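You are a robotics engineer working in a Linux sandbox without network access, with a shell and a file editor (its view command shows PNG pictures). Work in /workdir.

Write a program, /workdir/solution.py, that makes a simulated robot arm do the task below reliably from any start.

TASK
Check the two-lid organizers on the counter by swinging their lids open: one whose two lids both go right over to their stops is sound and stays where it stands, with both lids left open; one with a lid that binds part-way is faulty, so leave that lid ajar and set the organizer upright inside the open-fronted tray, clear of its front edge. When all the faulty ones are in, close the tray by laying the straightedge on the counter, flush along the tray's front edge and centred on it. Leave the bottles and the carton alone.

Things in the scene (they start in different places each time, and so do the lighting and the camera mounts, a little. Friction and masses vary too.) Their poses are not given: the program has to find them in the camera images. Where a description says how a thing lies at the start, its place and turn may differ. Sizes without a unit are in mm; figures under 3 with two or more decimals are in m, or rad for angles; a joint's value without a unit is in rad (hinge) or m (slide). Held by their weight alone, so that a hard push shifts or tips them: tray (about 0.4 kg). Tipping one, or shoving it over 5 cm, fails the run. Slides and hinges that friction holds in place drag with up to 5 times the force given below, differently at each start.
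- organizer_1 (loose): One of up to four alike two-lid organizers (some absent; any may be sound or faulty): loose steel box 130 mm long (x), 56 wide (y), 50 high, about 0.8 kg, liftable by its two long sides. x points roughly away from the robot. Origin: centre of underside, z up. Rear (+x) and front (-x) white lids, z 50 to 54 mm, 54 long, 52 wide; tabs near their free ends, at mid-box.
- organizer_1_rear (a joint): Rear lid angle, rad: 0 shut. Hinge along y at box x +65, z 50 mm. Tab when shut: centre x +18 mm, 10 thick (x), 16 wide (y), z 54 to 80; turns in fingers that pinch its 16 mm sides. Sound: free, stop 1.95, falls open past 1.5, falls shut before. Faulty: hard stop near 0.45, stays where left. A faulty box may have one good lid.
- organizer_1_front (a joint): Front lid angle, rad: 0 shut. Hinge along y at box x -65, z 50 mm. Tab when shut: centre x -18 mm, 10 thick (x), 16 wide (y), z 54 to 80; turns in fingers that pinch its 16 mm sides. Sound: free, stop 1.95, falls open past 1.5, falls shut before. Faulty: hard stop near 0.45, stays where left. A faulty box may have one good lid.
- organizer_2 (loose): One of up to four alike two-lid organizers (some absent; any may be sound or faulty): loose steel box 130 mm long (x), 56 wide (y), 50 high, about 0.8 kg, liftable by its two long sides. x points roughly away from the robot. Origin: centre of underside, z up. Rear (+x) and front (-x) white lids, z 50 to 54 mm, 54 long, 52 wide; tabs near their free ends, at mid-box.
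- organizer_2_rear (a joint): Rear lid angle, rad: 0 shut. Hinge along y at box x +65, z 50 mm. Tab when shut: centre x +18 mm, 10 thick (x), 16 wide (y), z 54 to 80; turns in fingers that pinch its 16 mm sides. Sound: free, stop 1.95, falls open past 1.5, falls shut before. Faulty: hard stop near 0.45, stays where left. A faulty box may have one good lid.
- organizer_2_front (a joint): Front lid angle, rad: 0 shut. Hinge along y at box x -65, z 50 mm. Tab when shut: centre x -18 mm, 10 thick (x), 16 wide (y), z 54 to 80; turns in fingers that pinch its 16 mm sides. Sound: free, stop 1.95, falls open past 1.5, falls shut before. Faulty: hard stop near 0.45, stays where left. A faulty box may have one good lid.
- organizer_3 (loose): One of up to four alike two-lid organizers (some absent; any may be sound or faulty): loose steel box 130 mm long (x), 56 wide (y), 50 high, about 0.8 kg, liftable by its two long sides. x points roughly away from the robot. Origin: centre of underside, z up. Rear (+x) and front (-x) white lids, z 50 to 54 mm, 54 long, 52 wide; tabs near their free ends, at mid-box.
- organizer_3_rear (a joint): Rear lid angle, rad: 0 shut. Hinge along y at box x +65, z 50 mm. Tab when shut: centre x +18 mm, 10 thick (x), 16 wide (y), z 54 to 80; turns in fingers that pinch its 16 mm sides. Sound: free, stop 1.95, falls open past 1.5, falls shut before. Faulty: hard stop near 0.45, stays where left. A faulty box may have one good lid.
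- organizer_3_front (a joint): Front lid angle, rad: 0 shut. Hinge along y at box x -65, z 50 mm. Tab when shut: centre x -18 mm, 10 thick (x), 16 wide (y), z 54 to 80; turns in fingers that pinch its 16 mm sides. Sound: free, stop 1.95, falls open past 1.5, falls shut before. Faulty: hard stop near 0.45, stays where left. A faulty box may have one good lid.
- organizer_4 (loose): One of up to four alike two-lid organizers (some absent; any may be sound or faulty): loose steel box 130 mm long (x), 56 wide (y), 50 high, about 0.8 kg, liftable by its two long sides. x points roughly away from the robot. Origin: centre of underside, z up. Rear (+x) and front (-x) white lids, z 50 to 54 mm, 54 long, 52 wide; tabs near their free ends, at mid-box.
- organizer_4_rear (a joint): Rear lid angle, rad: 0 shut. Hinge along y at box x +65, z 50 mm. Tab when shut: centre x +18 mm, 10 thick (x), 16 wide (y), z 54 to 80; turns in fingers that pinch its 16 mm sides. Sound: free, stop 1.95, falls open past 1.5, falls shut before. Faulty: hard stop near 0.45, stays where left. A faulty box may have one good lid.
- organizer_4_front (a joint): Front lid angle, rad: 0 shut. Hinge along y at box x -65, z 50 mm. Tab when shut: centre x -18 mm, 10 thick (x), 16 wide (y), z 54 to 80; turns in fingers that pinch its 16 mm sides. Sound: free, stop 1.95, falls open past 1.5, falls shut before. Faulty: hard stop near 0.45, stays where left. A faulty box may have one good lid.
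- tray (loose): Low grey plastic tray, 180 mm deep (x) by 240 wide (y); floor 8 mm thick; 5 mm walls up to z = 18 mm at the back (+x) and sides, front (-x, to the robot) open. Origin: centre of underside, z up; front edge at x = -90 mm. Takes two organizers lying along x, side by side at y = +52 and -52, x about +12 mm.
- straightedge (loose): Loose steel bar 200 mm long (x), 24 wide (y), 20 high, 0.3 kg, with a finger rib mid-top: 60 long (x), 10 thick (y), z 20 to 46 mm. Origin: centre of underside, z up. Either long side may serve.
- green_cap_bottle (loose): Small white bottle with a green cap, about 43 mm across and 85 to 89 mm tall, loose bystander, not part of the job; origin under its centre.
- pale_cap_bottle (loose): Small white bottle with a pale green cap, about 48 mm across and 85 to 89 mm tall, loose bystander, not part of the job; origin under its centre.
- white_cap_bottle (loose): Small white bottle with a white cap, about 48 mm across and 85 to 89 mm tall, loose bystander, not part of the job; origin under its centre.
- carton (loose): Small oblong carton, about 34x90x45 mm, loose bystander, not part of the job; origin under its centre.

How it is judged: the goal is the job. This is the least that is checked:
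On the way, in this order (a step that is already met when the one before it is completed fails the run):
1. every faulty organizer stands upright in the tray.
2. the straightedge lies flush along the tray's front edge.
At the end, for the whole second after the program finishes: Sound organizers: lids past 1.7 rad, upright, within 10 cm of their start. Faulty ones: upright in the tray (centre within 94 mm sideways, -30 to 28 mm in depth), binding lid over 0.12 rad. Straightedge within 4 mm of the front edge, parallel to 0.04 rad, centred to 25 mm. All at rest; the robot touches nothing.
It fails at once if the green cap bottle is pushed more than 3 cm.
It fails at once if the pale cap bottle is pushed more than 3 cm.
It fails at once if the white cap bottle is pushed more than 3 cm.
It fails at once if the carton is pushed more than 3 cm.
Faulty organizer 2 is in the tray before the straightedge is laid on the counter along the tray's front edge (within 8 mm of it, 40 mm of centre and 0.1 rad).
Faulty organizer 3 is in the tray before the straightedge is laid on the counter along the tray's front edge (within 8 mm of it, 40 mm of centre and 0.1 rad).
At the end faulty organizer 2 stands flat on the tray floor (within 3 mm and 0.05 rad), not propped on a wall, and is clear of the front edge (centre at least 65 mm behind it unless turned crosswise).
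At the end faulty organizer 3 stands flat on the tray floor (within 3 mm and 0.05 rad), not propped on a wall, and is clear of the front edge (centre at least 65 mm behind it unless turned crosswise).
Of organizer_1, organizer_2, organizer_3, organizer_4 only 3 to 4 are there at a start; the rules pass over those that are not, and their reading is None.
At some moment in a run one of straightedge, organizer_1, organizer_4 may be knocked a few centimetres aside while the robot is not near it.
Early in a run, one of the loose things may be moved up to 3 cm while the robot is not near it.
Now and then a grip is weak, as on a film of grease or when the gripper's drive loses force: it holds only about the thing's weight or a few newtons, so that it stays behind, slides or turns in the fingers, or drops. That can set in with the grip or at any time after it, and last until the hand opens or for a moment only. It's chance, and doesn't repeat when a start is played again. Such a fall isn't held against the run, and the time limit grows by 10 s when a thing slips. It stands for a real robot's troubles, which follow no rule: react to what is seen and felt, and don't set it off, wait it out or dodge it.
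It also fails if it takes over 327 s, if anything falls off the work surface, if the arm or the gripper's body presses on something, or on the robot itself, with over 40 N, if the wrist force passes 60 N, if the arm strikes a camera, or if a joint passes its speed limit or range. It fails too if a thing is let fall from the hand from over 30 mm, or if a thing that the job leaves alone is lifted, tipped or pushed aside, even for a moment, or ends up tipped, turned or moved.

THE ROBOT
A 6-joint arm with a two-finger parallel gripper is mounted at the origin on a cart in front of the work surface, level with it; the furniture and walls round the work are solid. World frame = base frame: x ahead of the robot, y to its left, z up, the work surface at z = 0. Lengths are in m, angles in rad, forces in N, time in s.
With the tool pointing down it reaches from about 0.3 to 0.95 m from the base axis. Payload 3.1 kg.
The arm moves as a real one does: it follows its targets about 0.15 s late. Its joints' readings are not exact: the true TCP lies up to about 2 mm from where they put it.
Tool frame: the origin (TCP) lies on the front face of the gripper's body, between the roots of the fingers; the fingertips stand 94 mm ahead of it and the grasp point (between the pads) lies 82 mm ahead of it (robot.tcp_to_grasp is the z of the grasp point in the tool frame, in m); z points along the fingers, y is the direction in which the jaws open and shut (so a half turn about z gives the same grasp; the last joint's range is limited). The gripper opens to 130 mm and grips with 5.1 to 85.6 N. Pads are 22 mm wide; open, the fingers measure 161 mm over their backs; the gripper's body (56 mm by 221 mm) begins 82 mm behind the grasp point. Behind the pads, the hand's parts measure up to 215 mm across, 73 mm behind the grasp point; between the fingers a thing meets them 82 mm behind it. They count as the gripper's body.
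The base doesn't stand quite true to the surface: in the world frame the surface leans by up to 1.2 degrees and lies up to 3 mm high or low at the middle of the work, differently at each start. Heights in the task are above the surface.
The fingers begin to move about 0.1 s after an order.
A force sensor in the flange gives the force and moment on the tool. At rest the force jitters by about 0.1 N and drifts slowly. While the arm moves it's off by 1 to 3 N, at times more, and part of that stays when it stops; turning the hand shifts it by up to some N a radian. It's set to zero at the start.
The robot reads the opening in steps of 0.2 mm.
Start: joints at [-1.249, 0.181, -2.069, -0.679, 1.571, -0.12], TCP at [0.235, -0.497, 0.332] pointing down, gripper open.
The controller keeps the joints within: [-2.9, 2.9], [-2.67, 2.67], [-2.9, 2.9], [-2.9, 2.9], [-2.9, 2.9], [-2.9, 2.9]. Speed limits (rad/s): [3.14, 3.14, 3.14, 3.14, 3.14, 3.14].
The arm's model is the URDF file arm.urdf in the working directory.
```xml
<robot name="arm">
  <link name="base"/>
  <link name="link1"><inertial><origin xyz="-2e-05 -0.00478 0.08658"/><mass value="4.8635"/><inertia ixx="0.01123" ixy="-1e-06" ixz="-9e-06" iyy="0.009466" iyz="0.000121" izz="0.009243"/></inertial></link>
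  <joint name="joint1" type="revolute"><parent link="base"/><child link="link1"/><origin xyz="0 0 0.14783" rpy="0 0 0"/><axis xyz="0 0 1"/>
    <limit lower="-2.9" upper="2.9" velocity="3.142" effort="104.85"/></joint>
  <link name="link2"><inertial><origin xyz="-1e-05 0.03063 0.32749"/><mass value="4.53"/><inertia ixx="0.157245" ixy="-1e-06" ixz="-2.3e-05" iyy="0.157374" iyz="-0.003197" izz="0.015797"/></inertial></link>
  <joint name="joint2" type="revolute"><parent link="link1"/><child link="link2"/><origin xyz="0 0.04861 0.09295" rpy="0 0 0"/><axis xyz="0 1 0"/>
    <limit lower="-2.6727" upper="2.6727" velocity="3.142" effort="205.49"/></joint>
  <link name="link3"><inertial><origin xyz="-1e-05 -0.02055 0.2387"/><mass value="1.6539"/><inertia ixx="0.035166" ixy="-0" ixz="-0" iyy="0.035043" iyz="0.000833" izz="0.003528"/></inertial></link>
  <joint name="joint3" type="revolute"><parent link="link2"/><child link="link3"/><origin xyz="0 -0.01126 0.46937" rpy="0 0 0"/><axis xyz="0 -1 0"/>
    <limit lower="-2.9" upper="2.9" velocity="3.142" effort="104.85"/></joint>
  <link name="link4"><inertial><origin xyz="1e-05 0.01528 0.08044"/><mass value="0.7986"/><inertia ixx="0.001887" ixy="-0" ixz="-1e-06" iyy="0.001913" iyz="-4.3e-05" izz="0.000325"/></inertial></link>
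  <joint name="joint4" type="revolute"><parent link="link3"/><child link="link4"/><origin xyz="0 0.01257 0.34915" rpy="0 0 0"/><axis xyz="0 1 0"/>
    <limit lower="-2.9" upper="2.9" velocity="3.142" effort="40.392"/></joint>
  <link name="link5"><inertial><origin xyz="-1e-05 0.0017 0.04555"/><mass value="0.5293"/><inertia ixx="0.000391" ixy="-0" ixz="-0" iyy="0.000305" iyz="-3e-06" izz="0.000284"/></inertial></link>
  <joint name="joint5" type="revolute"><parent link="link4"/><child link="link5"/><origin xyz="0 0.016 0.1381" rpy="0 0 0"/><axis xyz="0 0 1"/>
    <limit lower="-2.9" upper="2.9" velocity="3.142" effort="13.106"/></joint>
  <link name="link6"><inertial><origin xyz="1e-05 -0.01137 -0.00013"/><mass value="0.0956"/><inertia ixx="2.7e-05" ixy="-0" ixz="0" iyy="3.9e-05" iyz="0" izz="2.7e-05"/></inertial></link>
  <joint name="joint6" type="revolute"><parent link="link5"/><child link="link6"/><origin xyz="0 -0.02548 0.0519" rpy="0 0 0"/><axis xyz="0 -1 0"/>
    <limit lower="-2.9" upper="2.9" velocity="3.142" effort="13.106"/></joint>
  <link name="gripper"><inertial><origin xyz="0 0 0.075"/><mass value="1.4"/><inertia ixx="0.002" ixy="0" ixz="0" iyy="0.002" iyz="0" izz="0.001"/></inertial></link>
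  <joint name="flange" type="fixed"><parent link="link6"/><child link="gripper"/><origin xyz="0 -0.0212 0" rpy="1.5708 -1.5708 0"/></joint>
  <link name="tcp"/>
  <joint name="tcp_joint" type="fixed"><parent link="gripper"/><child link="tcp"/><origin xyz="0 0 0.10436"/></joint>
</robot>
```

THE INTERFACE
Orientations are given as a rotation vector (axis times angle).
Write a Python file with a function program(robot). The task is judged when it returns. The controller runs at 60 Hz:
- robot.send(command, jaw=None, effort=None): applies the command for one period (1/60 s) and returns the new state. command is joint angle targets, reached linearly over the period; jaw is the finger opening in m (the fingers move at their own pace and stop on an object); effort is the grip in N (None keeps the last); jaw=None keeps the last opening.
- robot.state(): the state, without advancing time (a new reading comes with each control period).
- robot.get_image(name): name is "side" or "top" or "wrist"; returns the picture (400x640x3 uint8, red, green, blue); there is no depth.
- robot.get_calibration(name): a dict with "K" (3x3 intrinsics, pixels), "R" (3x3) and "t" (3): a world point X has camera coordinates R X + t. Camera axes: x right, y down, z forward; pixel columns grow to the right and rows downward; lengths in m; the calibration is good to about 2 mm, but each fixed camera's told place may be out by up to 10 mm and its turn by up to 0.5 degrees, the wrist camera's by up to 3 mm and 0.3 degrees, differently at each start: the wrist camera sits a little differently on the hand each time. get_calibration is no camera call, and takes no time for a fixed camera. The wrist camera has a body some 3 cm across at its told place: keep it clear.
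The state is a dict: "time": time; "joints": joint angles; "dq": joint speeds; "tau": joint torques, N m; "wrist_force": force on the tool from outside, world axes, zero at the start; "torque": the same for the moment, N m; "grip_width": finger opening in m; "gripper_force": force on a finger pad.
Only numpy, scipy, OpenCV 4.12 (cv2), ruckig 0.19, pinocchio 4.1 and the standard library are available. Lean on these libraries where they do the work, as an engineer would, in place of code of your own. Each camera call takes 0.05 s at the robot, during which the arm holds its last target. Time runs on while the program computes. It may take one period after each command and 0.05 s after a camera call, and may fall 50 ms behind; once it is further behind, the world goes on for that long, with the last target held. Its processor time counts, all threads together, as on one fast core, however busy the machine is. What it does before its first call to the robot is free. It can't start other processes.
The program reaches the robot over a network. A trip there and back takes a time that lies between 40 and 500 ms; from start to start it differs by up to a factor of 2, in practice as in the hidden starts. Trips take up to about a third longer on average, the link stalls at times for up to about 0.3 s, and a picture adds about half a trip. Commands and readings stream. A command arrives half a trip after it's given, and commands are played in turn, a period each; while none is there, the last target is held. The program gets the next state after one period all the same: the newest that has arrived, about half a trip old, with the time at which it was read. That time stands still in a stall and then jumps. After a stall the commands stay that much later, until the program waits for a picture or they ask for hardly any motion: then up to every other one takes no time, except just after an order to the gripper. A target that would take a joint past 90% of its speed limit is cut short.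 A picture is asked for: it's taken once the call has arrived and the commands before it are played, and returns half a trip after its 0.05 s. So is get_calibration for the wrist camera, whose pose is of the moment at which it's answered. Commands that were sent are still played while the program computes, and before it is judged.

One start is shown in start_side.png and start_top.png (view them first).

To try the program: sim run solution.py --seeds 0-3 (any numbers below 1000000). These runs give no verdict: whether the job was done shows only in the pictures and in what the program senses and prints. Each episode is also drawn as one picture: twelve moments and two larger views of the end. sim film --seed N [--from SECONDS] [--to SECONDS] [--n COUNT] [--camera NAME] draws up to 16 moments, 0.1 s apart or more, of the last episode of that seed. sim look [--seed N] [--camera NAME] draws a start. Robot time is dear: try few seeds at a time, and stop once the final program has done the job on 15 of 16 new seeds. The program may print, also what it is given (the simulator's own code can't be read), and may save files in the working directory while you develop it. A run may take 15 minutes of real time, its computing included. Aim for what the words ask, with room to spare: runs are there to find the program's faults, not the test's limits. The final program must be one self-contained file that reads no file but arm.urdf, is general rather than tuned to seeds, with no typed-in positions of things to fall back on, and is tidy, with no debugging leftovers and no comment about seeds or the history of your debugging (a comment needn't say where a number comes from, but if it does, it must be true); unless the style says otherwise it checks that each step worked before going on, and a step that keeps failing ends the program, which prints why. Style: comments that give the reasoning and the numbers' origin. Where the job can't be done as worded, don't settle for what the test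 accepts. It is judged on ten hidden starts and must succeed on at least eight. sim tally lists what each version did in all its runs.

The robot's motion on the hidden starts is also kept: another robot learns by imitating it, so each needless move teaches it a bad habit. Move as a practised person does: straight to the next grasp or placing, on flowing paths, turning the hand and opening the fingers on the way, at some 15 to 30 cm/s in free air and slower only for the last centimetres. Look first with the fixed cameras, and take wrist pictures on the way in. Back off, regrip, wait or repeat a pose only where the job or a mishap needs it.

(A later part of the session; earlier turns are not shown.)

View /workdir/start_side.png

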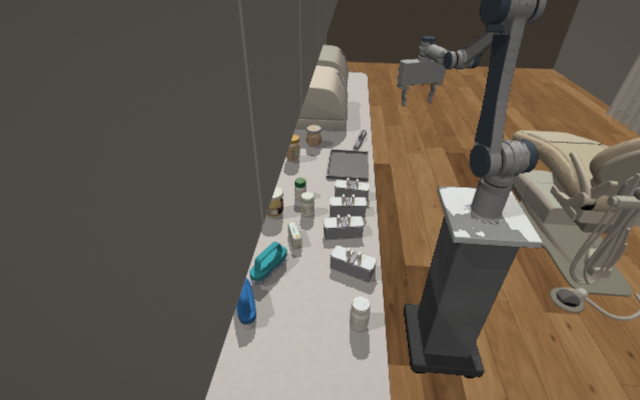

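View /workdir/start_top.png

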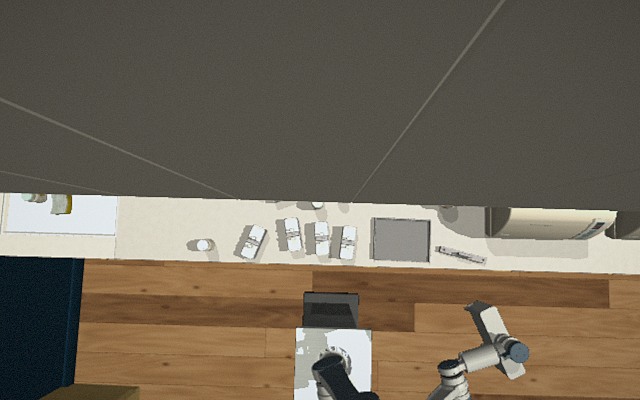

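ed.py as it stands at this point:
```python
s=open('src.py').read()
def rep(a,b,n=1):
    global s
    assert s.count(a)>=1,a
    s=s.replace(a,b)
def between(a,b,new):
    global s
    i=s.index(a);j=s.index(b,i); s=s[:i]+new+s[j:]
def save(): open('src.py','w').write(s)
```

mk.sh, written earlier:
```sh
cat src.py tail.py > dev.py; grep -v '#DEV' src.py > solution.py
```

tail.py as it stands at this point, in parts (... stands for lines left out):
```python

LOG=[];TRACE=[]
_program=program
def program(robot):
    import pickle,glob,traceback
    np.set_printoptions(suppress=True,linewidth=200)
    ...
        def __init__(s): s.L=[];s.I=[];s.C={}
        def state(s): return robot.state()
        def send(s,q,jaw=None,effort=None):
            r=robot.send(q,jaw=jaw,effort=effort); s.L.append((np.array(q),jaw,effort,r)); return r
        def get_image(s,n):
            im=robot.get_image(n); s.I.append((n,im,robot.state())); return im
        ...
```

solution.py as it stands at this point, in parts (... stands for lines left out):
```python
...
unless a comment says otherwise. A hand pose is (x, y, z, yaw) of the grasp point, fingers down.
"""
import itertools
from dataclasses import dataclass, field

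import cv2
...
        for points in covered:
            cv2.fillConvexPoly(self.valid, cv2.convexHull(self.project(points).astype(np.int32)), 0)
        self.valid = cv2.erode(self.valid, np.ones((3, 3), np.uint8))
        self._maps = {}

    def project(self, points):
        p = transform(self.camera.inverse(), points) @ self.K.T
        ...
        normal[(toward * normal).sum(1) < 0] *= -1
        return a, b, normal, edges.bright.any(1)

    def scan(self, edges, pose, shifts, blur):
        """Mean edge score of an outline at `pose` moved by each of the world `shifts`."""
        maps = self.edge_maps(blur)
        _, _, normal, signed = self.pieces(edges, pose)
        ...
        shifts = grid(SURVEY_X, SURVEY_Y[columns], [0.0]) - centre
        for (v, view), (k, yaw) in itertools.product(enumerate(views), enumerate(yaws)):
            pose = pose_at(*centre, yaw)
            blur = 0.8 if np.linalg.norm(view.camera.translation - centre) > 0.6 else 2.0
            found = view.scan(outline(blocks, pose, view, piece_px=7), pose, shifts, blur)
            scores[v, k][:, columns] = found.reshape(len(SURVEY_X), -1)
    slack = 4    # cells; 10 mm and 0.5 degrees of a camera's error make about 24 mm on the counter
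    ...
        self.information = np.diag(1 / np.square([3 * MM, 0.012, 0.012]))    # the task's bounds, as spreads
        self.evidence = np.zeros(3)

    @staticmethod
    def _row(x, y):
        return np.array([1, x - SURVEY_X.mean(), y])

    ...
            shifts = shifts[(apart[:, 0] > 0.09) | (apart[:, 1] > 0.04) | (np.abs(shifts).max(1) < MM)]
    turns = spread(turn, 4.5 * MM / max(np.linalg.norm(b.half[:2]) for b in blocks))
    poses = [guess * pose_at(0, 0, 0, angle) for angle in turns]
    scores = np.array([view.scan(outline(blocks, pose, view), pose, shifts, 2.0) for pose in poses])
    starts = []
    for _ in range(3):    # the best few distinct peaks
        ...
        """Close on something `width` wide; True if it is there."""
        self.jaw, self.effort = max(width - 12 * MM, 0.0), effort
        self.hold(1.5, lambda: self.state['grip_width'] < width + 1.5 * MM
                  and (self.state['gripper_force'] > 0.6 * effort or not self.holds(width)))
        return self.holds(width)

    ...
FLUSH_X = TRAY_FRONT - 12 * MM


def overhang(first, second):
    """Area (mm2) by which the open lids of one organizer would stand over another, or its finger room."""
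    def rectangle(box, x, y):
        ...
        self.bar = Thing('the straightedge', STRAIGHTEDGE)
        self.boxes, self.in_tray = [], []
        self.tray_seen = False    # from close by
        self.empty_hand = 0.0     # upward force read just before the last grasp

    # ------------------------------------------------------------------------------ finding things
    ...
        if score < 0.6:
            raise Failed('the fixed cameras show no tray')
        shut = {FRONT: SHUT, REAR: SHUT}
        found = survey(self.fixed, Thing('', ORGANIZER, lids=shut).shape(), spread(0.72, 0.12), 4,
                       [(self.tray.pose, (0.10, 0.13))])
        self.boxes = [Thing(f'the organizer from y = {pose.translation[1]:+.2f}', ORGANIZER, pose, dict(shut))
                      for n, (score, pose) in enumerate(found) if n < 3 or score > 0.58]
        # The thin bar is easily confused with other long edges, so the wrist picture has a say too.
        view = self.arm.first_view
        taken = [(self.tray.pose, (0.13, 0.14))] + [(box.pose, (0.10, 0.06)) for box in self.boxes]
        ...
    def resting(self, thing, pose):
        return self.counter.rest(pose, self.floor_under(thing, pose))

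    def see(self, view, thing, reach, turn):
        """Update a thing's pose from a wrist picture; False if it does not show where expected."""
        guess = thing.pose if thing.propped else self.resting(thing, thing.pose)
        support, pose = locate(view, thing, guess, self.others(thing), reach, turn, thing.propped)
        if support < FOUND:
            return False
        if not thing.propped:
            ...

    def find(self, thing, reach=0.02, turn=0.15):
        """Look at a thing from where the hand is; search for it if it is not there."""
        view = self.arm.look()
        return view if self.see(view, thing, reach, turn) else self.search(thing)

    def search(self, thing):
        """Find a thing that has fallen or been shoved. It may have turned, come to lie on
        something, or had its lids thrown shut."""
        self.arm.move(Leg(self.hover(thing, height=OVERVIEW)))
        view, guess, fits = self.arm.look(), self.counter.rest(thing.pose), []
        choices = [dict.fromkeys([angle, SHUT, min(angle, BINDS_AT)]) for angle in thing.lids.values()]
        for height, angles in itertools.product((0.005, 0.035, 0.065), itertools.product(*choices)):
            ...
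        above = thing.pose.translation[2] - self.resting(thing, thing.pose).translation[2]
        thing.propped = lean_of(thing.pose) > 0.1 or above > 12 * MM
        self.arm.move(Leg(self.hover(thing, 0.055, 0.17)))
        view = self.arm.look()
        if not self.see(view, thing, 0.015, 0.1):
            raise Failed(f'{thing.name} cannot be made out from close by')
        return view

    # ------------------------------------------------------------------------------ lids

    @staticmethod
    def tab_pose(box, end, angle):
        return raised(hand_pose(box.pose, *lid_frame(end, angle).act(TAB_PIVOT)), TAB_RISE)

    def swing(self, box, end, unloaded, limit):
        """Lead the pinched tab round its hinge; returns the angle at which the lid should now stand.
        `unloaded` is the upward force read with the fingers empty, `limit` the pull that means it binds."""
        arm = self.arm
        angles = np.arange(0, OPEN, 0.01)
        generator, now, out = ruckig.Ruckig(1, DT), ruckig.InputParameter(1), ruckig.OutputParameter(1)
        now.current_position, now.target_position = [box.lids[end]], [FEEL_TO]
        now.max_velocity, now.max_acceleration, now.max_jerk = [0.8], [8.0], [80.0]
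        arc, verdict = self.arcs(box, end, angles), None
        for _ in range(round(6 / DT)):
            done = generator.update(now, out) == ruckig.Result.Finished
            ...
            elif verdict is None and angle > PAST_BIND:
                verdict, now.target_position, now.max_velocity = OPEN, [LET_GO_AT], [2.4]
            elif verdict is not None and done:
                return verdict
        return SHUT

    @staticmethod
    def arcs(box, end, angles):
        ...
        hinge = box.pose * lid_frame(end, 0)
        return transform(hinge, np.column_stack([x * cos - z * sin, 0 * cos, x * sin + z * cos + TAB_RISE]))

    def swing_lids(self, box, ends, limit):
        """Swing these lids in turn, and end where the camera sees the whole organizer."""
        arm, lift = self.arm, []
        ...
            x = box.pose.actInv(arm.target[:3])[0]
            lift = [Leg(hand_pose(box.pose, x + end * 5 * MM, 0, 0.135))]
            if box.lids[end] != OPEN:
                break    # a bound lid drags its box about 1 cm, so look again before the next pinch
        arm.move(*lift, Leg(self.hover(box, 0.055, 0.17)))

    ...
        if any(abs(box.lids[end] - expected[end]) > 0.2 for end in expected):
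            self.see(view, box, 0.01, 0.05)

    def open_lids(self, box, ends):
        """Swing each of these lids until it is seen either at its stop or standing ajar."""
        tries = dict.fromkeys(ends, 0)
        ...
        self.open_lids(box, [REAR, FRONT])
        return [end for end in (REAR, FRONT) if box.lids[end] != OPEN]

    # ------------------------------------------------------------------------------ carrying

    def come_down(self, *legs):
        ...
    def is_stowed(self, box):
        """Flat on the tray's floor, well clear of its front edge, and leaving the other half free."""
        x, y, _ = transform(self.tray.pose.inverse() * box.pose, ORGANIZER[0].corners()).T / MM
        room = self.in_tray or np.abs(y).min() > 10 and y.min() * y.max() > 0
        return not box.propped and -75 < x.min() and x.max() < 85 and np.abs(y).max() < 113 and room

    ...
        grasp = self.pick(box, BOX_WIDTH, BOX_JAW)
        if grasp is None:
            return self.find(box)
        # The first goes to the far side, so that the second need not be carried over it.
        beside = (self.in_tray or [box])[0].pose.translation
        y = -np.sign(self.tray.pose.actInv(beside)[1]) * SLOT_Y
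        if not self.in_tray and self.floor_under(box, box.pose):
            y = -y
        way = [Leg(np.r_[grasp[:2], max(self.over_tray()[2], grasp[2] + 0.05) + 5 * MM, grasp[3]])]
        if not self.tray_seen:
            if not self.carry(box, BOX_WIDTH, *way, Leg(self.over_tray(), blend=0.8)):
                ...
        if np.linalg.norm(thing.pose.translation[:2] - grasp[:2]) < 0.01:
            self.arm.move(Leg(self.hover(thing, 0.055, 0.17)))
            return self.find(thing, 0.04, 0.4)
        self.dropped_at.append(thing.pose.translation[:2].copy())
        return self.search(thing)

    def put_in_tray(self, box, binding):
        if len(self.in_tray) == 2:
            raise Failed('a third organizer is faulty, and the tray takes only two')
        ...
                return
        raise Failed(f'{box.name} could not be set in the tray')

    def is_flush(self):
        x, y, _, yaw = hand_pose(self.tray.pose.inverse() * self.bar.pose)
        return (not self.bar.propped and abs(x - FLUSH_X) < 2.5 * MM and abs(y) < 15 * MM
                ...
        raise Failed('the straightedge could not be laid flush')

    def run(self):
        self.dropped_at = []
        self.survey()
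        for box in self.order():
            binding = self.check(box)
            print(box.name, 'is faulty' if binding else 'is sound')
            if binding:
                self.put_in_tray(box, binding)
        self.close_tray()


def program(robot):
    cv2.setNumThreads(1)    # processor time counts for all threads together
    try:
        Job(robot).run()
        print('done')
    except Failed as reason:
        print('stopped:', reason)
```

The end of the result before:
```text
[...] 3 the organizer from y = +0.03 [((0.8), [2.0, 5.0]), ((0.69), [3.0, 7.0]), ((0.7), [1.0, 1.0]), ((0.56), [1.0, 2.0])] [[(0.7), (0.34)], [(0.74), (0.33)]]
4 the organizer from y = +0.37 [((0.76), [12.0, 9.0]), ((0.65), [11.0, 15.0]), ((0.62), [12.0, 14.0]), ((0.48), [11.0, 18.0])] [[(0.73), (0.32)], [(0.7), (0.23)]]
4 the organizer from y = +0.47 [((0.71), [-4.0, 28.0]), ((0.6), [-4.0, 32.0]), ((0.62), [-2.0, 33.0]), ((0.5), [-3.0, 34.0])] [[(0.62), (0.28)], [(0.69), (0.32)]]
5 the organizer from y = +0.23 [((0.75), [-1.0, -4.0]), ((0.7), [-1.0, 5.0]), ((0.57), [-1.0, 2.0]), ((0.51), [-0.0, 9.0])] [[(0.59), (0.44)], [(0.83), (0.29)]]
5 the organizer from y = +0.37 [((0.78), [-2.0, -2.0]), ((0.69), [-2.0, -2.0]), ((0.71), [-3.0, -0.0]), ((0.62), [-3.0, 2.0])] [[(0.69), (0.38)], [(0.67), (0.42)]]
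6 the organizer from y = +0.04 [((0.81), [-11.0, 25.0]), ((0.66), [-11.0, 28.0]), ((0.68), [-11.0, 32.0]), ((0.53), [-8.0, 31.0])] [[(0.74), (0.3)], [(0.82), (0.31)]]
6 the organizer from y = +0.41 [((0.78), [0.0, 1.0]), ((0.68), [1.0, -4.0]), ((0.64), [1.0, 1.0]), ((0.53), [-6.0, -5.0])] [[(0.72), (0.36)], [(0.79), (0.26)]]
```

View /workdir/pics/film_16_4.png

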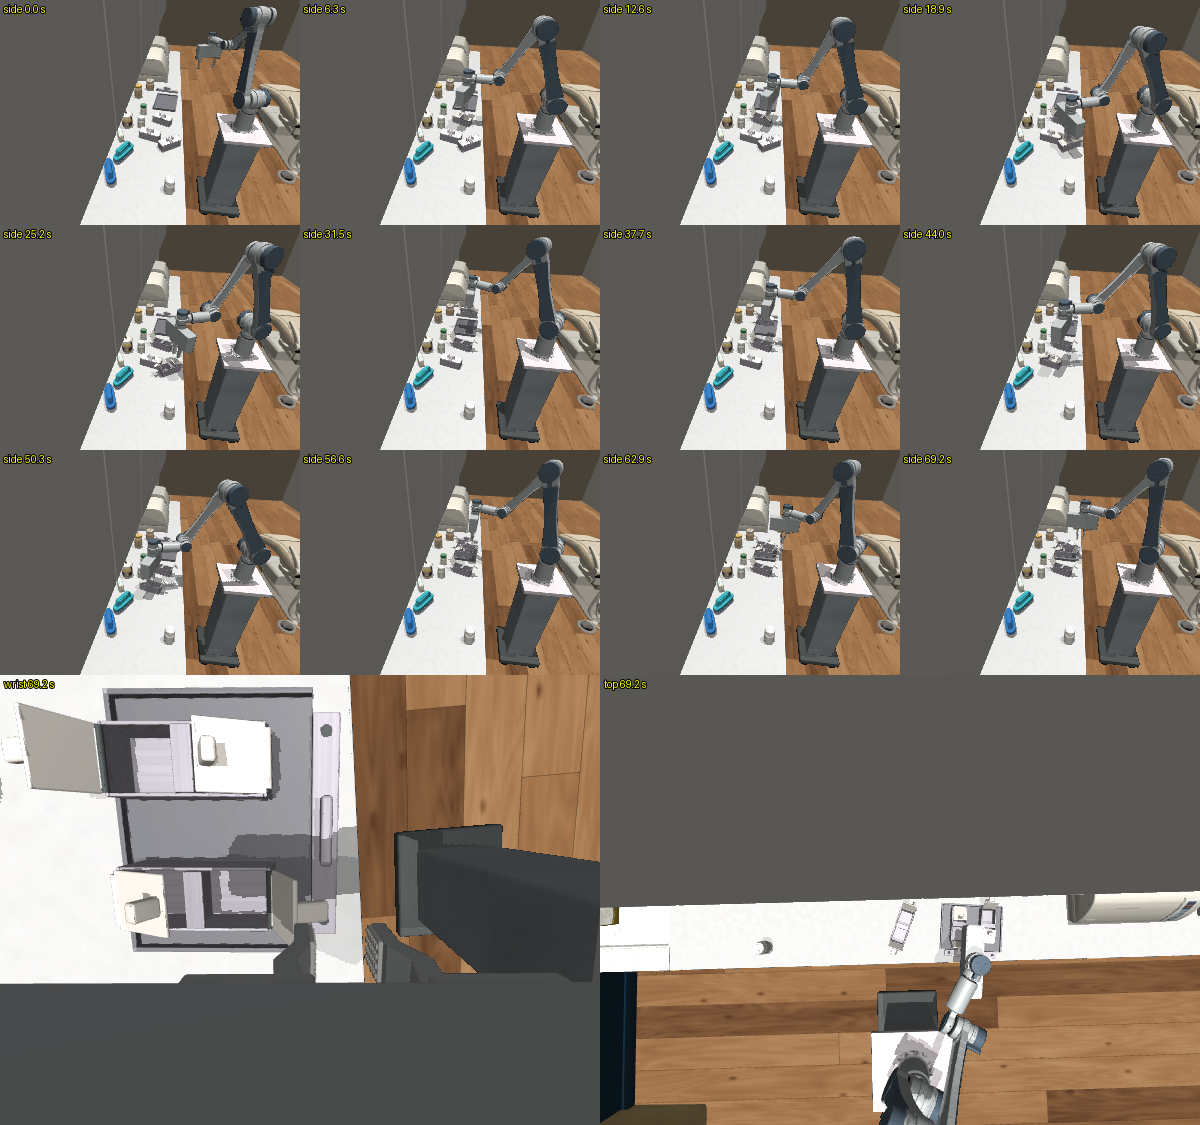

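```bash
cd /workdir; python3 - <<'E'
from ed import *
# survey confirmation
between("        found = survey(self.fixed, Thing('', ORGANIZER","        # The thin bar",'''        sample, shown = Thing('', ORGANIZER, lids=shut), []
        for _, pose in survey(self.fixed, sample.shape(), spread(0.72, 0.12), 5, [(self.tray.pose, (0.10, 0.13))]):
            # Fitted closely, organizers were measured at 0.7 or more, look-alikes at 0.5 or less.
            support = np.mean([locate(view, sample, pose, self.boxes, 0.021, 0.08)[0] for view in self.fixed])
            print('box', round(float(_), 2), round(support, 2), np.round(hand_pose(pose), 3))  #DEV
            if support > 0.6 and len(self.boxes) < 4:
                self.boxes.append(Thing(f'the organizer from y = {pose.translation[1]:+.2f}', ORGANIZER, pose, dict(shut)))
        if len(self.boxes) < 3:
            raise Failed('the fixed cameras show fewer than three organizers')
'''.replace("sample, shown = Thing('', ORGANIZER, lids=shut), []","sample = Thing('an organizer', ORGANIZER, lids=shut)"))
rep("blur = 0.8 if np.linalg.norm(view.camera.translation - centre) > 0.6 else 2.0\n            ","")
rep("pose, shifts, blur)\n            scores","pose, shifts, view.blur)\n            scores")
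rep("scores = np.array([view.scan(outline(blocks, pose, view), pose, shifts, 2.0) for pose in poses])","scores = np.array([view.scan(outline(blocks, pose, view), pose, shifts, view.blur) for pose in poses])")
rep("        self._maps = {}\n","        self.blur = 2.0 if camera.translation[2] < 0.6 else 0.8    # pixels that a search step of 3 mm makes\n        self._maps = {}\n")
between("        guess = thing.pose if thing.propped","        print(f\"  see",'''        guess = thing.pose if thing.propped else self.resting(thing, thing.pose)
        support, pose, lids = self.best_fit(view, thing, [guess], reach, turn, thing.propped, 0.6)
''')
rep("        LOG.append((view, thing.shape(), pose, thing.name))  #DEV\n        if support < FOUND:\n            return False\n","        LOG.append((view, replace(thing, lids=lids).shape(), pose, thing.name))  #DEV\n        if support < FOUND:\n            return False\n        thing.lids = lids\n")
rep("import dataclass, field","import dataclass, field, replace")
rep("    def see(self",'''    def best_fit(self, view, thing, guesses, reach, turn, propped, enough):
        """(support, pose, lids) of the best fit. If the lids as believed do not fit well `enough`,
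        they are also tried as having bound or fallen shut."""
        choices = [dict.fromkeys([angle, SHUT, min(angle, BINDS_AT)]) for angle in thing.lids.values()]
        fits = []
        for angles, guess in itertools.product(itertools.product(*choices), guesses):
            trial = replace(thing, lids=dict(zip(thing.lids, angles)))
            fits.append((*locate(view, trial, guess, self.others(thing), reach, turn, propped), trial.lids))
            print('   try', angles, round(guess.translation[2], 3), round(fits[-1][0], 2), np.round(hand_pose(fits[-1][1]) * 1000), round(lean_of(fits[-1][1]), 2)) if len(fits) > 1 or propped else 0  #DEV
            if fits[-1][0] > enough:
                break
        return max(fits, key=lambda fit: fit[0])

    def see(self''')
between("        view, guess, fits = self.arm.look()","        LOG.append((view, thing.shape(), thing.pose, 'search'))",'''        view = self.arm.look()
        guesses = [self.counter.rest(thing.pose, height) for height in (0.005, 0.035, 0.065)]
        support, thing.pose, thing.lids = self.best_fit(view, thing, guesses, 0.11, 1.5 if thing is self.bar else 0.9,
                                                        True, 0.68)
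''')
between("    @staticmethod\n    def tab_pose","    def swing(",'''    @staticmethod
    def tab_pose(box, end, angle):
        """The hand's pose for pinching the tab of a lid that stands at `angle`."""
        x, _, z = lid_frame(end, angle).act(TAB_PIVOT)
        return hand_pose(box.pose, x, 0, z + TAB_RISE)

''')
between("    @staticmethod\n    def arcs","    def swing_lids","")
rep("        angles = np.arange(0, OPEN, 0.01)\n","        angles = np.arange(0, OPEN, 0.02)\n")
rep("arc, verdict = self.arcs(box, end, angles), None","arc, verdict = np.array([self.tab_pose(box, end, angle)[:3] for angle in angles]), None")
rep("""                return verdict
        return SHUT
""","""                return verdict
        return OPEN if angle > 1.5 else min(angle, BINDS_AT)    # the tab slipped out; a picture will tell
""")
between("    def open_lids(","    # ------------------------------------------------------------------------------ carrying",'''    def open_lids(self, box):
        """Swing the lids until both are seen at their stops, or one is seen standing ajar.
        The rear one comes first, which leaves the hand where the camera sees the result."""
        for attempt in range(TRIES + 1):
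            shut = [end for end in (REAR, FRONT) if box.lids[end] < AJAR]
            if not shut or is_faulty(box):
                return
            if attempt < TRIES:
                # A lid that seemed to bind but fell shut was only stiff to turn: pull harder next time.
                self.swing_lids(box, shut, BIND_FORCE + 0.4 * attempt)
                self.read_lids(self.find(box, 0.03), box)
        raise Failed(f'a lid of {box.name} stays neither open nor ajar')

    def visit(self, box):
        """Go to an organizer and find it; it may have been knocked a few centimetres since last seen."""
        self.arm.jaw = TAB_JAW
        self.arm.move(Leg(self.hover(box)))
        view = self.find(box, 0.07, 0.5)
        if any(box.lids.values()):
            self.read_lids(view, box)

    def looks_open(self, view, box):
        """Whether a sound organizer's lids still show open in a fixed camera's picture."""
        support, pose = locate(view, box, box.pose, self.others(box), 0.08, 0.5)
        hiding = placed(box.body, pose)

        def lid_support(end, angle):
            return view.support(outline(lid_shape(end, angle), pose, view, hiding, piece_px=5), pose)
        print('  final', round(support, 2), np.round((pose.translation - box.pose.translation) * 1000), [[round(float(lid_support(e, a)), 2) for a in (OPEN, SHUT)] for e in box.lids])  #DEV
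        return support > FOUND and all(lid_support(end, OPEN) > lid_support(end, SHUT) for end in box.lids)

''')
rep("break    # a bound lid drags its box about 1 cm, so look again before the next pinch","break")
rep("def overhang(",'''def is_faulty(box):
    return any(AJAR <= angle < OPEN for angle in box.lids.values())


def overhang(''')
between("        # The first goes to the far side","        way = [Leg(np.r_",'''        # Beside the one that is in already. The first goes to the far side, so that the second need not
        # be carried over it, unless it has fallen into the tray.
        beside = next((other for other in self.in_tray if other is not box), box)
        y = -np.sign(self.tray.pose.actInv(beside.pose.translation)[1]) * SLOT_Y
        if beside is box and self.floor_under(box, box.pose):
            y = -y
''')
rep("room = self.in_tray or np.abs(y).min() > 10 and y.min() * y.max() > 0","room = len(self.in_tray) == 2 or y.min() > 5 or y.max() < -5")
rep("        self.dropped_at.append(thing.pose.translation[:2].copy())\n","        self.dropped = True\n")
rep("        self.dropped_at = []\n","")
rep("        self.empty_hand = 0.0 ","        self.dropped = False      # something has fallen, perhaps on something else\n        self.empty_hand = 0.0 ")
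between("    def put_in_tray","    def is_flush",'''    def put_in_tray(self, box):
        for _ in range(TRIES):
            view = self.stow(box)
            self.read_lids(view, box)
            if self.floor_under(box, box.pose):
                self.see(view, self.tray, 0.03, 0.15)    # a clear sight of it, and a fall may have shifted it
            if self.is_stowed(box):
                return self.open_lids(box)               # in case the binding lid was jolted shut
        raise Failed(f'{box.name} could not be set in the tray')

''')
between("        for box in self.order():","def program",'''        for box in self.order():
            self.visit(box)
            self.open_lids(box)
            print(box.name, 'is faulty' if is_faulty(box) else 'is sound')
            if is_faulty(box):
                if len(self.in_tray) == 2:
                    raise Failed('a third organizer is faulty, and the tray takes only two')
                self.in_tray.append(box)
                self.dropped = False
                self.put_in_tray(box)
                first = self.in_tray[0]
                if self.dropped and first is not box:    # it may have fallen on the first
                    self.visit(first)
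                    self.open_lids(first) if self.is_stowed(first) else self.put_in_tray(first)
        self.close_tray()
        # A knock may have thrown a sound organizer's lid shut; the side camera shows that without a move.
        view = self.fixed_view('side')
        for box in self.boxes:
            if box not in self.in_tray and not self.looks_open(view, box):
                self.visit(box)
                self.open_lids(box)


''')
rep("> 0.6 * effort or","> 1.0 or")
save()
t=open('tail.py').read()
t=t.replace("            r=robot.send(","""            if INJ and jaw is not None and effort and effort>10 and abs(jaw-INJ[0][0])<1e-6:
                s.k=getattr(s,'k',0)+1
                if s.k>INJ[0][1]*60: jaw+=0.02
                if s.k>INJ[0][1]*60+14: INJ.pop(0); s.k=0
            r=robot.send(""").replace("LOG=[];","INJ=[]\nLOG=[];")
open('tail.py','w').write(t)
E
sh mk.sh; sim run dev.py --seeds 5-10 > o.txt; grep -v '^ *lid' o.txt | grep -v 'see '; grep -o 'sup [0-9.]*' o.txt | sort | head -5
```

```text
seed 5: ran (77.74 s, 4.92 s of it while the program computed)
  peaks (forces smoothed over 0.04 s; joint_speed as a share of its limit): {'wrist_N': 10.97, 'joint_speed': 0.38}
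  printed:
    tray 0.84865856
    box 0.87 0.82 [ 0.503  0.439  0.    -0.12 ]
    box 0.76 0.79 [ 0.566 -0.071  0.    -0.12 ]
    box 0.75 0.79 [0.614 0.124 0.    0.48 ]
    box 0.71 0.72 [0.503 0.346 0.    0.   ]
    box 0.52 0.38 [ 0.617 -0.593  0.     0.   ]
    bar [(1.25, [0.467, -0.455, 0.0, 1.62]), (0.95, [0.653, -0.59, 0.0, 0.18]), (0.81, [0.695, 0.082, 0.0, 1.62])]
      swing 1 1.95 pulls [0.1, 0.1, -0.0, -0.2, 0.9] max 4.2
      swing -1 1.95 pulls [-0.0, 0.1, -0.1, 0.3, -1.3] max 0.5
    the organizer from y = -0.07 is sound
      swing 1 0.45 pulls [0.2, 0.3, 1.8, 5.8, 0.0] max 6.1
    the organizer from y = +0.12 is faulty
      set down True [ 0.5 -0.1 -0.4  1. ]
      in tray [ 13.5 -53.4   8.2   5.8]
      swing 1 1.95 pulls [0.5, -0.3, 0.0, -0.4, 0.7] max 3.0
      swing -1 1.95 pulls [0.4, 0.2, 0.0, -0.2, -1.4] max 0.2
    the organizer from y = +0.35 is sound
      swing 1 1.95 pulls [-0.3, -0.5, -0.1, -0.7, 0.0] max 2.0
      swing -1 0.45 pulls [2.3, 1.7, 3.7, 7.4, 0.0] max 7.9
    the organizer from y = +0.44 is faulty
      set down False [ 0.4 -0.1 -0.7  0.4]
      in tray [10.6 55.7  7.4  0.9]
      carry 0.006 0.035
      set down False [-0.   0.  -1.2 -0.1]
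      bar [  1.8  12.5 -15.8]
      final 0.81 [ 3.  1. -7.] [[0.74, 0.38], [0.62, 0.42]]
      final 0.83 [  9. -20.  -3.] [[0.77, 0.33], [0.8, 0.26]]
    done
    d/r008.pkl
seed 6: ran (65.78 s, 4.39 s of it while the program computed)
  peaks (forces smoothed over 0.04 s; joint_speed as a share of its limit): {'wrist_N': 24.9, 'joint_speed': 0.32}
  printed:
    tray 1.1544526
    box 0.84 0.8 [0.551 0.334 0.    0.12 ]
    box 0.8 0.84 [0.5   0.157 0.    0.48 ]
    box 0.7 0.81 [0.581 0.085 0.    0.48 ]
    box 0.43 0.34 [ 0.677 -0.608  0.     0.   ]
    box 0.41 0.39 [ 0.689 -0.554  0.     0.12 ]
    bar [(1.38, [0.476, -0.5, 0.0, 1.89]), (0.87, [0.656, -0.62, 0.0, 0.45]), (0.78, [0.44, -0.395, 0.0, 1.89])]
      swing 1 1.95 pulls [0.6, 0.1, -0.1, 0.3, 0.8] max 2.6
      swing -1 0.45 pulls [2.7, 2.1, 2.5, 6.3, 0.0] max 7.3
    the organizer from y = +0.09 is faulty
      LOST [0.576 0.079 0.081 0.498]
    the organizer from y = +0.09 slipped from the fingers
      in tray [ 47.3 259.4   0.2 499. ]
      set down False [-0.  -0.1 -1.2 -0.2]
      in tray [ 12.9 -56.1   7.4  -2.1]
      swing 1 1.95 pulls [-0.1, -0.9, -0.5, -0.2, 0.1] max 2.5
      swing -1 1.95 pulls [-0.5, -0.9, -0.8, -1.4, -2.3] max -0.5
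    the organizer from y = +0.16 is sound
      swing 1 1.95 pulls [0.8, 0.6, 0.2, 1.1, 1.5] max 3.8
      swing -1 1.95 pulls [-0.3, -0.2, -0.1, -0.5, -2.0] max -0.1
    the organizer from y = +0.33 is sound
      carry 0.006 0.12
      set down True [0.3 0.1 0.8 0.4]
      bar [ 0.6 -0.3  2.4]
      final 0.79 [-1.  2. -5.] [[0.8, 0.26], [0.66, 0.28]]
      final 0.81 [-1. 14.  6.] [[0.68, 0.34], [0.72, 0.45]]
    done
    d/r007.pkl
seed 7: ran (79.38 s, 4.33 s of it while the program computed)
  peaks (forces smoothed over 0.04 s; joint_speed as a share of its limit): {'wrist_N': 17.66, 'joint_speed': 0.29}
  printed:
    tray 1.0453453
    box 0.88 0.83 [ 0.593  0.352  0.    -0.36 ]
    box 0.81 0.75 [0.494 0.061 0.    0.   ]
    box 0.81 0.82 [ 0.566 -0.035  0.     0.   ]
    box 0.78 0.82 [ 0.509  0.271  0.    -0.24 ]
    box 0.38 0.4 [ 0.557 -0.452  0.     0.72 ]
    bar [(1.63, [0.518, -0.467, 0.0, 0.72]), (0.85, [0.656, -0.602, 0.0, 0.27]), (0.81, [0.695, 0.007, 0.0, 1.62])]
      swing 1 1.95 pulls [-0.2, -0.6, -0.4, -0.6, 0.2] max 2.8
      swing -1 1.95 pulls [0.3, 0.8, 0.9, 0.6, -0.7] max 1.0
    the organizer from y = -0.03 is sound
      swing 1 1.95 pulls [-0.4, -0.8, -1.1, -0.8, -0.4] max 1.7
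      swing -1 0.45 pulls [1.8, 2.3, 2.7, 6.7, 0.0] max 7.2
    the organizer from y = +0.06 is faulty
      set down True [ 0.4 -0.2 -0.4  0.6]
      in tray [ 13.2 -54.7   8.2   7.4]
      swing 1 0.45 pulls [1.3, 0.5, 3.9, 7.4, 0.0] max 7.7
    the organizer from y = +0.27 is faulty
      set down True [ 0.4 -0.1  0.1  0.5]
      in tray [10.8 55.9  7.6  5. ]
      swing 1 1.95 pulls [-0.3, -0.0, 0.2, 0.0, 0.2] max 2.2
      swing -1 1.95 pulls [0.7, 0.8, 0.2, 0.7, -0.1] max 1.3
    the organizer from y = +0.35 is sound
      carry 0.006 0.12
      set down True [ 0.1 -0.1 -0.2  0. ]
      bar [-0.5 -0.1  0.9]
      final 0.83 [4. 7. 1.] [[0.6, 0.39], [0.77, 0.26]]
      final 0.81 [5. 8. 1.] [[0.64, 0.32], [0.75, 0.36]]
    done
    d/r009.pkl
seed 8: stopped at 39.27 s: the force at the wrist passed 60 N (39.27 s, 3.23 s of it while the program computed)
  peaks (forces smoothed over 0.04 s; joint_speed as a share of its limit): {'wrist_N': 63.92, 'joint_speed': 0.23}
  printed:
    tray 0.92121863
    box 0.79 0.85 [ 0.515  0.184  0.    -0.24 ]
    box 0.78 0.77 [ 0.551  0.316  0.    -0.12 ]
    box 0.76 0.8 [ 0.536 -0.101  0.    -0.12 ]
    box 0.61 0.78 [ 0.554  0.085  0.    -0.24 ]
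    box 0.44 0.4 [ 0.677 -0.584  0.     0.12 ]
    bar [(1.59, [0.509, -0.512, 0.0, 2.34]), (0.84, [0.65, -0.617, 0.0, 0.09]), (0.78, [0.602, -0.422, 0.0, 0.09])]
      swing 1 1.95 pulls [-0.0, -0.5, -1.0, -0.5, 0.8] max 4.3
      swing -1 1.95 pulls [0.6, 0.5, 0.4, -0.2, -2.1] max 0.5
    the organizer from y = -0.10 is sound
      swing 1 1.95 pulls [-0.1, -0.5, -0.4, -0.6, 0.3] max 3.0
      swing -1 1.95 pulls [0.1, -0.1, -0.7, -0.6, -1.9] max -0.1
    the organizer from y = +0.09 is sound
      swing 1 1.95 pulls [0.6, -0.3, -0.6, -0.4, 0.0] max 2.0
      swing -1 0.45 pulls [0.7, -0.1, 2.0, 7.1, 0.0] max 7.6
    the organizer from y = +0.18 is faulty
      BUMP
seed 9: ran (75.77 s, 4.62 s of it while the program computed)
  peaks (forces smoothed over 0.04 s; joint_speed as a share of its limit): {'wrist_N': 34.68, 'joint_speed': 0.46}
  printed:
    tray 1.1273863
    box 0.86 0.82 [0.536 0.421 0.    0.12 ]
    box 0.79 0.79 [ 0.533  0.265  0.    -0.24 ]
    box 0.76 0.74 [0.611 0.112 0.    0.   ]
    box 0.71 0.79 [0.527 0.01  0.    0.12 ]
    box 0.46 0.44 [ 0.674 -0.434  0.     0.12 ]
    bar [(1.39, [0.551, -0.428, 0.0, 0.09]), (0.86, [0.44, 0.058, 0.0, 1.62]), (0.82, [0.44, -0.053, 0.0, 1.53])]
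      swing 1 1.95 pulls [0.6, -0.4, -0.6, -0.0, 0.6] max 3.7
      swing -1 1.95 pulls [0.2, -0.9, -1.1, -1.6, -2.4] max -0.9
    the organizer from y = +0.01 is sound
      swing 1 1.95 pulls [0.5, 0.2, -0.1, 0.6, 2.1] max 4.5
      swing -1 1.95 pulls [0.7, 0.5, 0.4, -0.4, -1.4] max 0.7
    the organizer from y = +0.11 is sound
      swing 1 0.45 pulls [1.9, 0.1, 1.6, 6.2, 0.0] max 6.7
    the organizer from y = +0.27 is faulty
      set down False [-0.1 -0.3 -1.3 -0.4]
      in tray [ 11.7 -57.1   6.8  -1.9]
      swing 1 1.95 pulls [0.1, -0.3, -0.2, 0.7, 1.5] max 3.9
      swing -1 0.45 pulls [2.0, 1.6, 1.8, 6.2, 0.0] max 6.9
    the organizer from y = +0.42 is faulty
      set down False [-0.1 -0.3 -1.2 -0.3]
      in tray [12.1 55.8  7.  -4.2]
      carry 0.006 0.12
      set down True [ 0.4 -0.5  2.1  0.1]
      bar [-0.1 -0.3  1.9]
      final 0.83 [-25.  33. -13.] [[0.73, 0.33], [0.79, 0.4]]
      final 0.78 [ 6. 24. -3.] [[0.75, 0.31], [0.75, 0.33]]
    done
    d/r010.pkl
seed 10: ran (77.05 s, 4.53 s of it while the program computed)
  peaks (forces smoothed over 0.04 s; joint_speed as a share of its limit): {'wrist_N': 19.15, 'joint_speed': 0.41}
  printed:
    tray 0.7301888
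    box 0.84 0.79 [ 0.572  0.07   0.    -0.36 ]
    box 0.82 0.79 [0.518 0.388 0.    0.12 ]
    box 0.79 0.81 [0.518 0.265 0.    0.24 ]
    box 0.77 0.83 [ 0.554 -0.038  0.    -0.36 ]
    box 0.36 0.38 [ 0.689 -0.527  0.     0.12 ]
    bar [(1.45, [0.521, -0.398, 0.0, 2.07]), (0.76, [0.653, -0.59, 0.0, 0.18]), (0.72, [0.698, 0.127, 0.0, 1.62])]
      swing 1 1.95 pulls [-0.3, -0.1, -0.2, -0.4, -0.2] max 1.7
      swing -1 1.95 pulls [0.4, 0.3, 0.1, -0.2, -1.9] max 0.3
    the organizer from y = -0.04 is sound
      swing 1 0.45 pulls [2.1, 2.4, 3.7, 7.8, 0.0] max 8.2
    the organizer from y = +0.07 is faulty
      set down False [ 0.6  1.2 -1.4  1.8]
      in tray [ 12.1 -55.    7.5  -1.2]
      swing 1 1.95 pulls [0.4, -0.3, -0.7, -0.4, 0.9] max 3.3
      swing -1 1.95 pulls [-0.8, -0.7, -1.3, -1.7, -2.6] max -1.1
    the organizer from y = +0.27 is sound
      swing 1 1.95 pulls [0.7, 1.0, 0.5, 1.1, 1.4] max 3.2
      swing -1 0.45 pulls [1.2, 0.5, 1.7, 5.9, 0.0] max 6.3
    the organizer from y = +0.39 is faulty
      set down True [-147.5  576.9   61.8  235.5]
    the organizer from y = +0.39 slipped from the fingers
      in tray [-174.7  621.5   -0.2  238.4]
      set down False [-0.1 -0.3 -1.4  0. ]
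      in tray [10.6 56.7  7.5  0.8]
      carry 0.006 0.035
      set down True [ 0.2 -0.4  1.  -0.2]
      bar [ 0.1  0.2 -3.3]
      final 0.74 [-1. 15. -0.] [[0.73, 0.3], [0.65, 0.36]]
      final 0.75 [26. 22.  3.] [[0.64, 0.5], [0.6, 0.42]]
    done
    d/r011.pkl
seed 5 drawn, picture: /workdir/pics/film_22_5.png
seed 6 drawn, picture: /workdir/pics/film_22_6.png
seed 7 drawn, picture: /workdir/pics/film_22_7.png
seed 8 drawn, picture: /workdir/pics/film_22_8.png
seed 9 drawn, picture: /workdir/pics/film_22_9.png
seed 10 drawn, picture: /workdir/pics/film_22_10.png
6 run
sup 0.66
sup 0.69
sup 0.70
sup 0.72
sup 0.72
```

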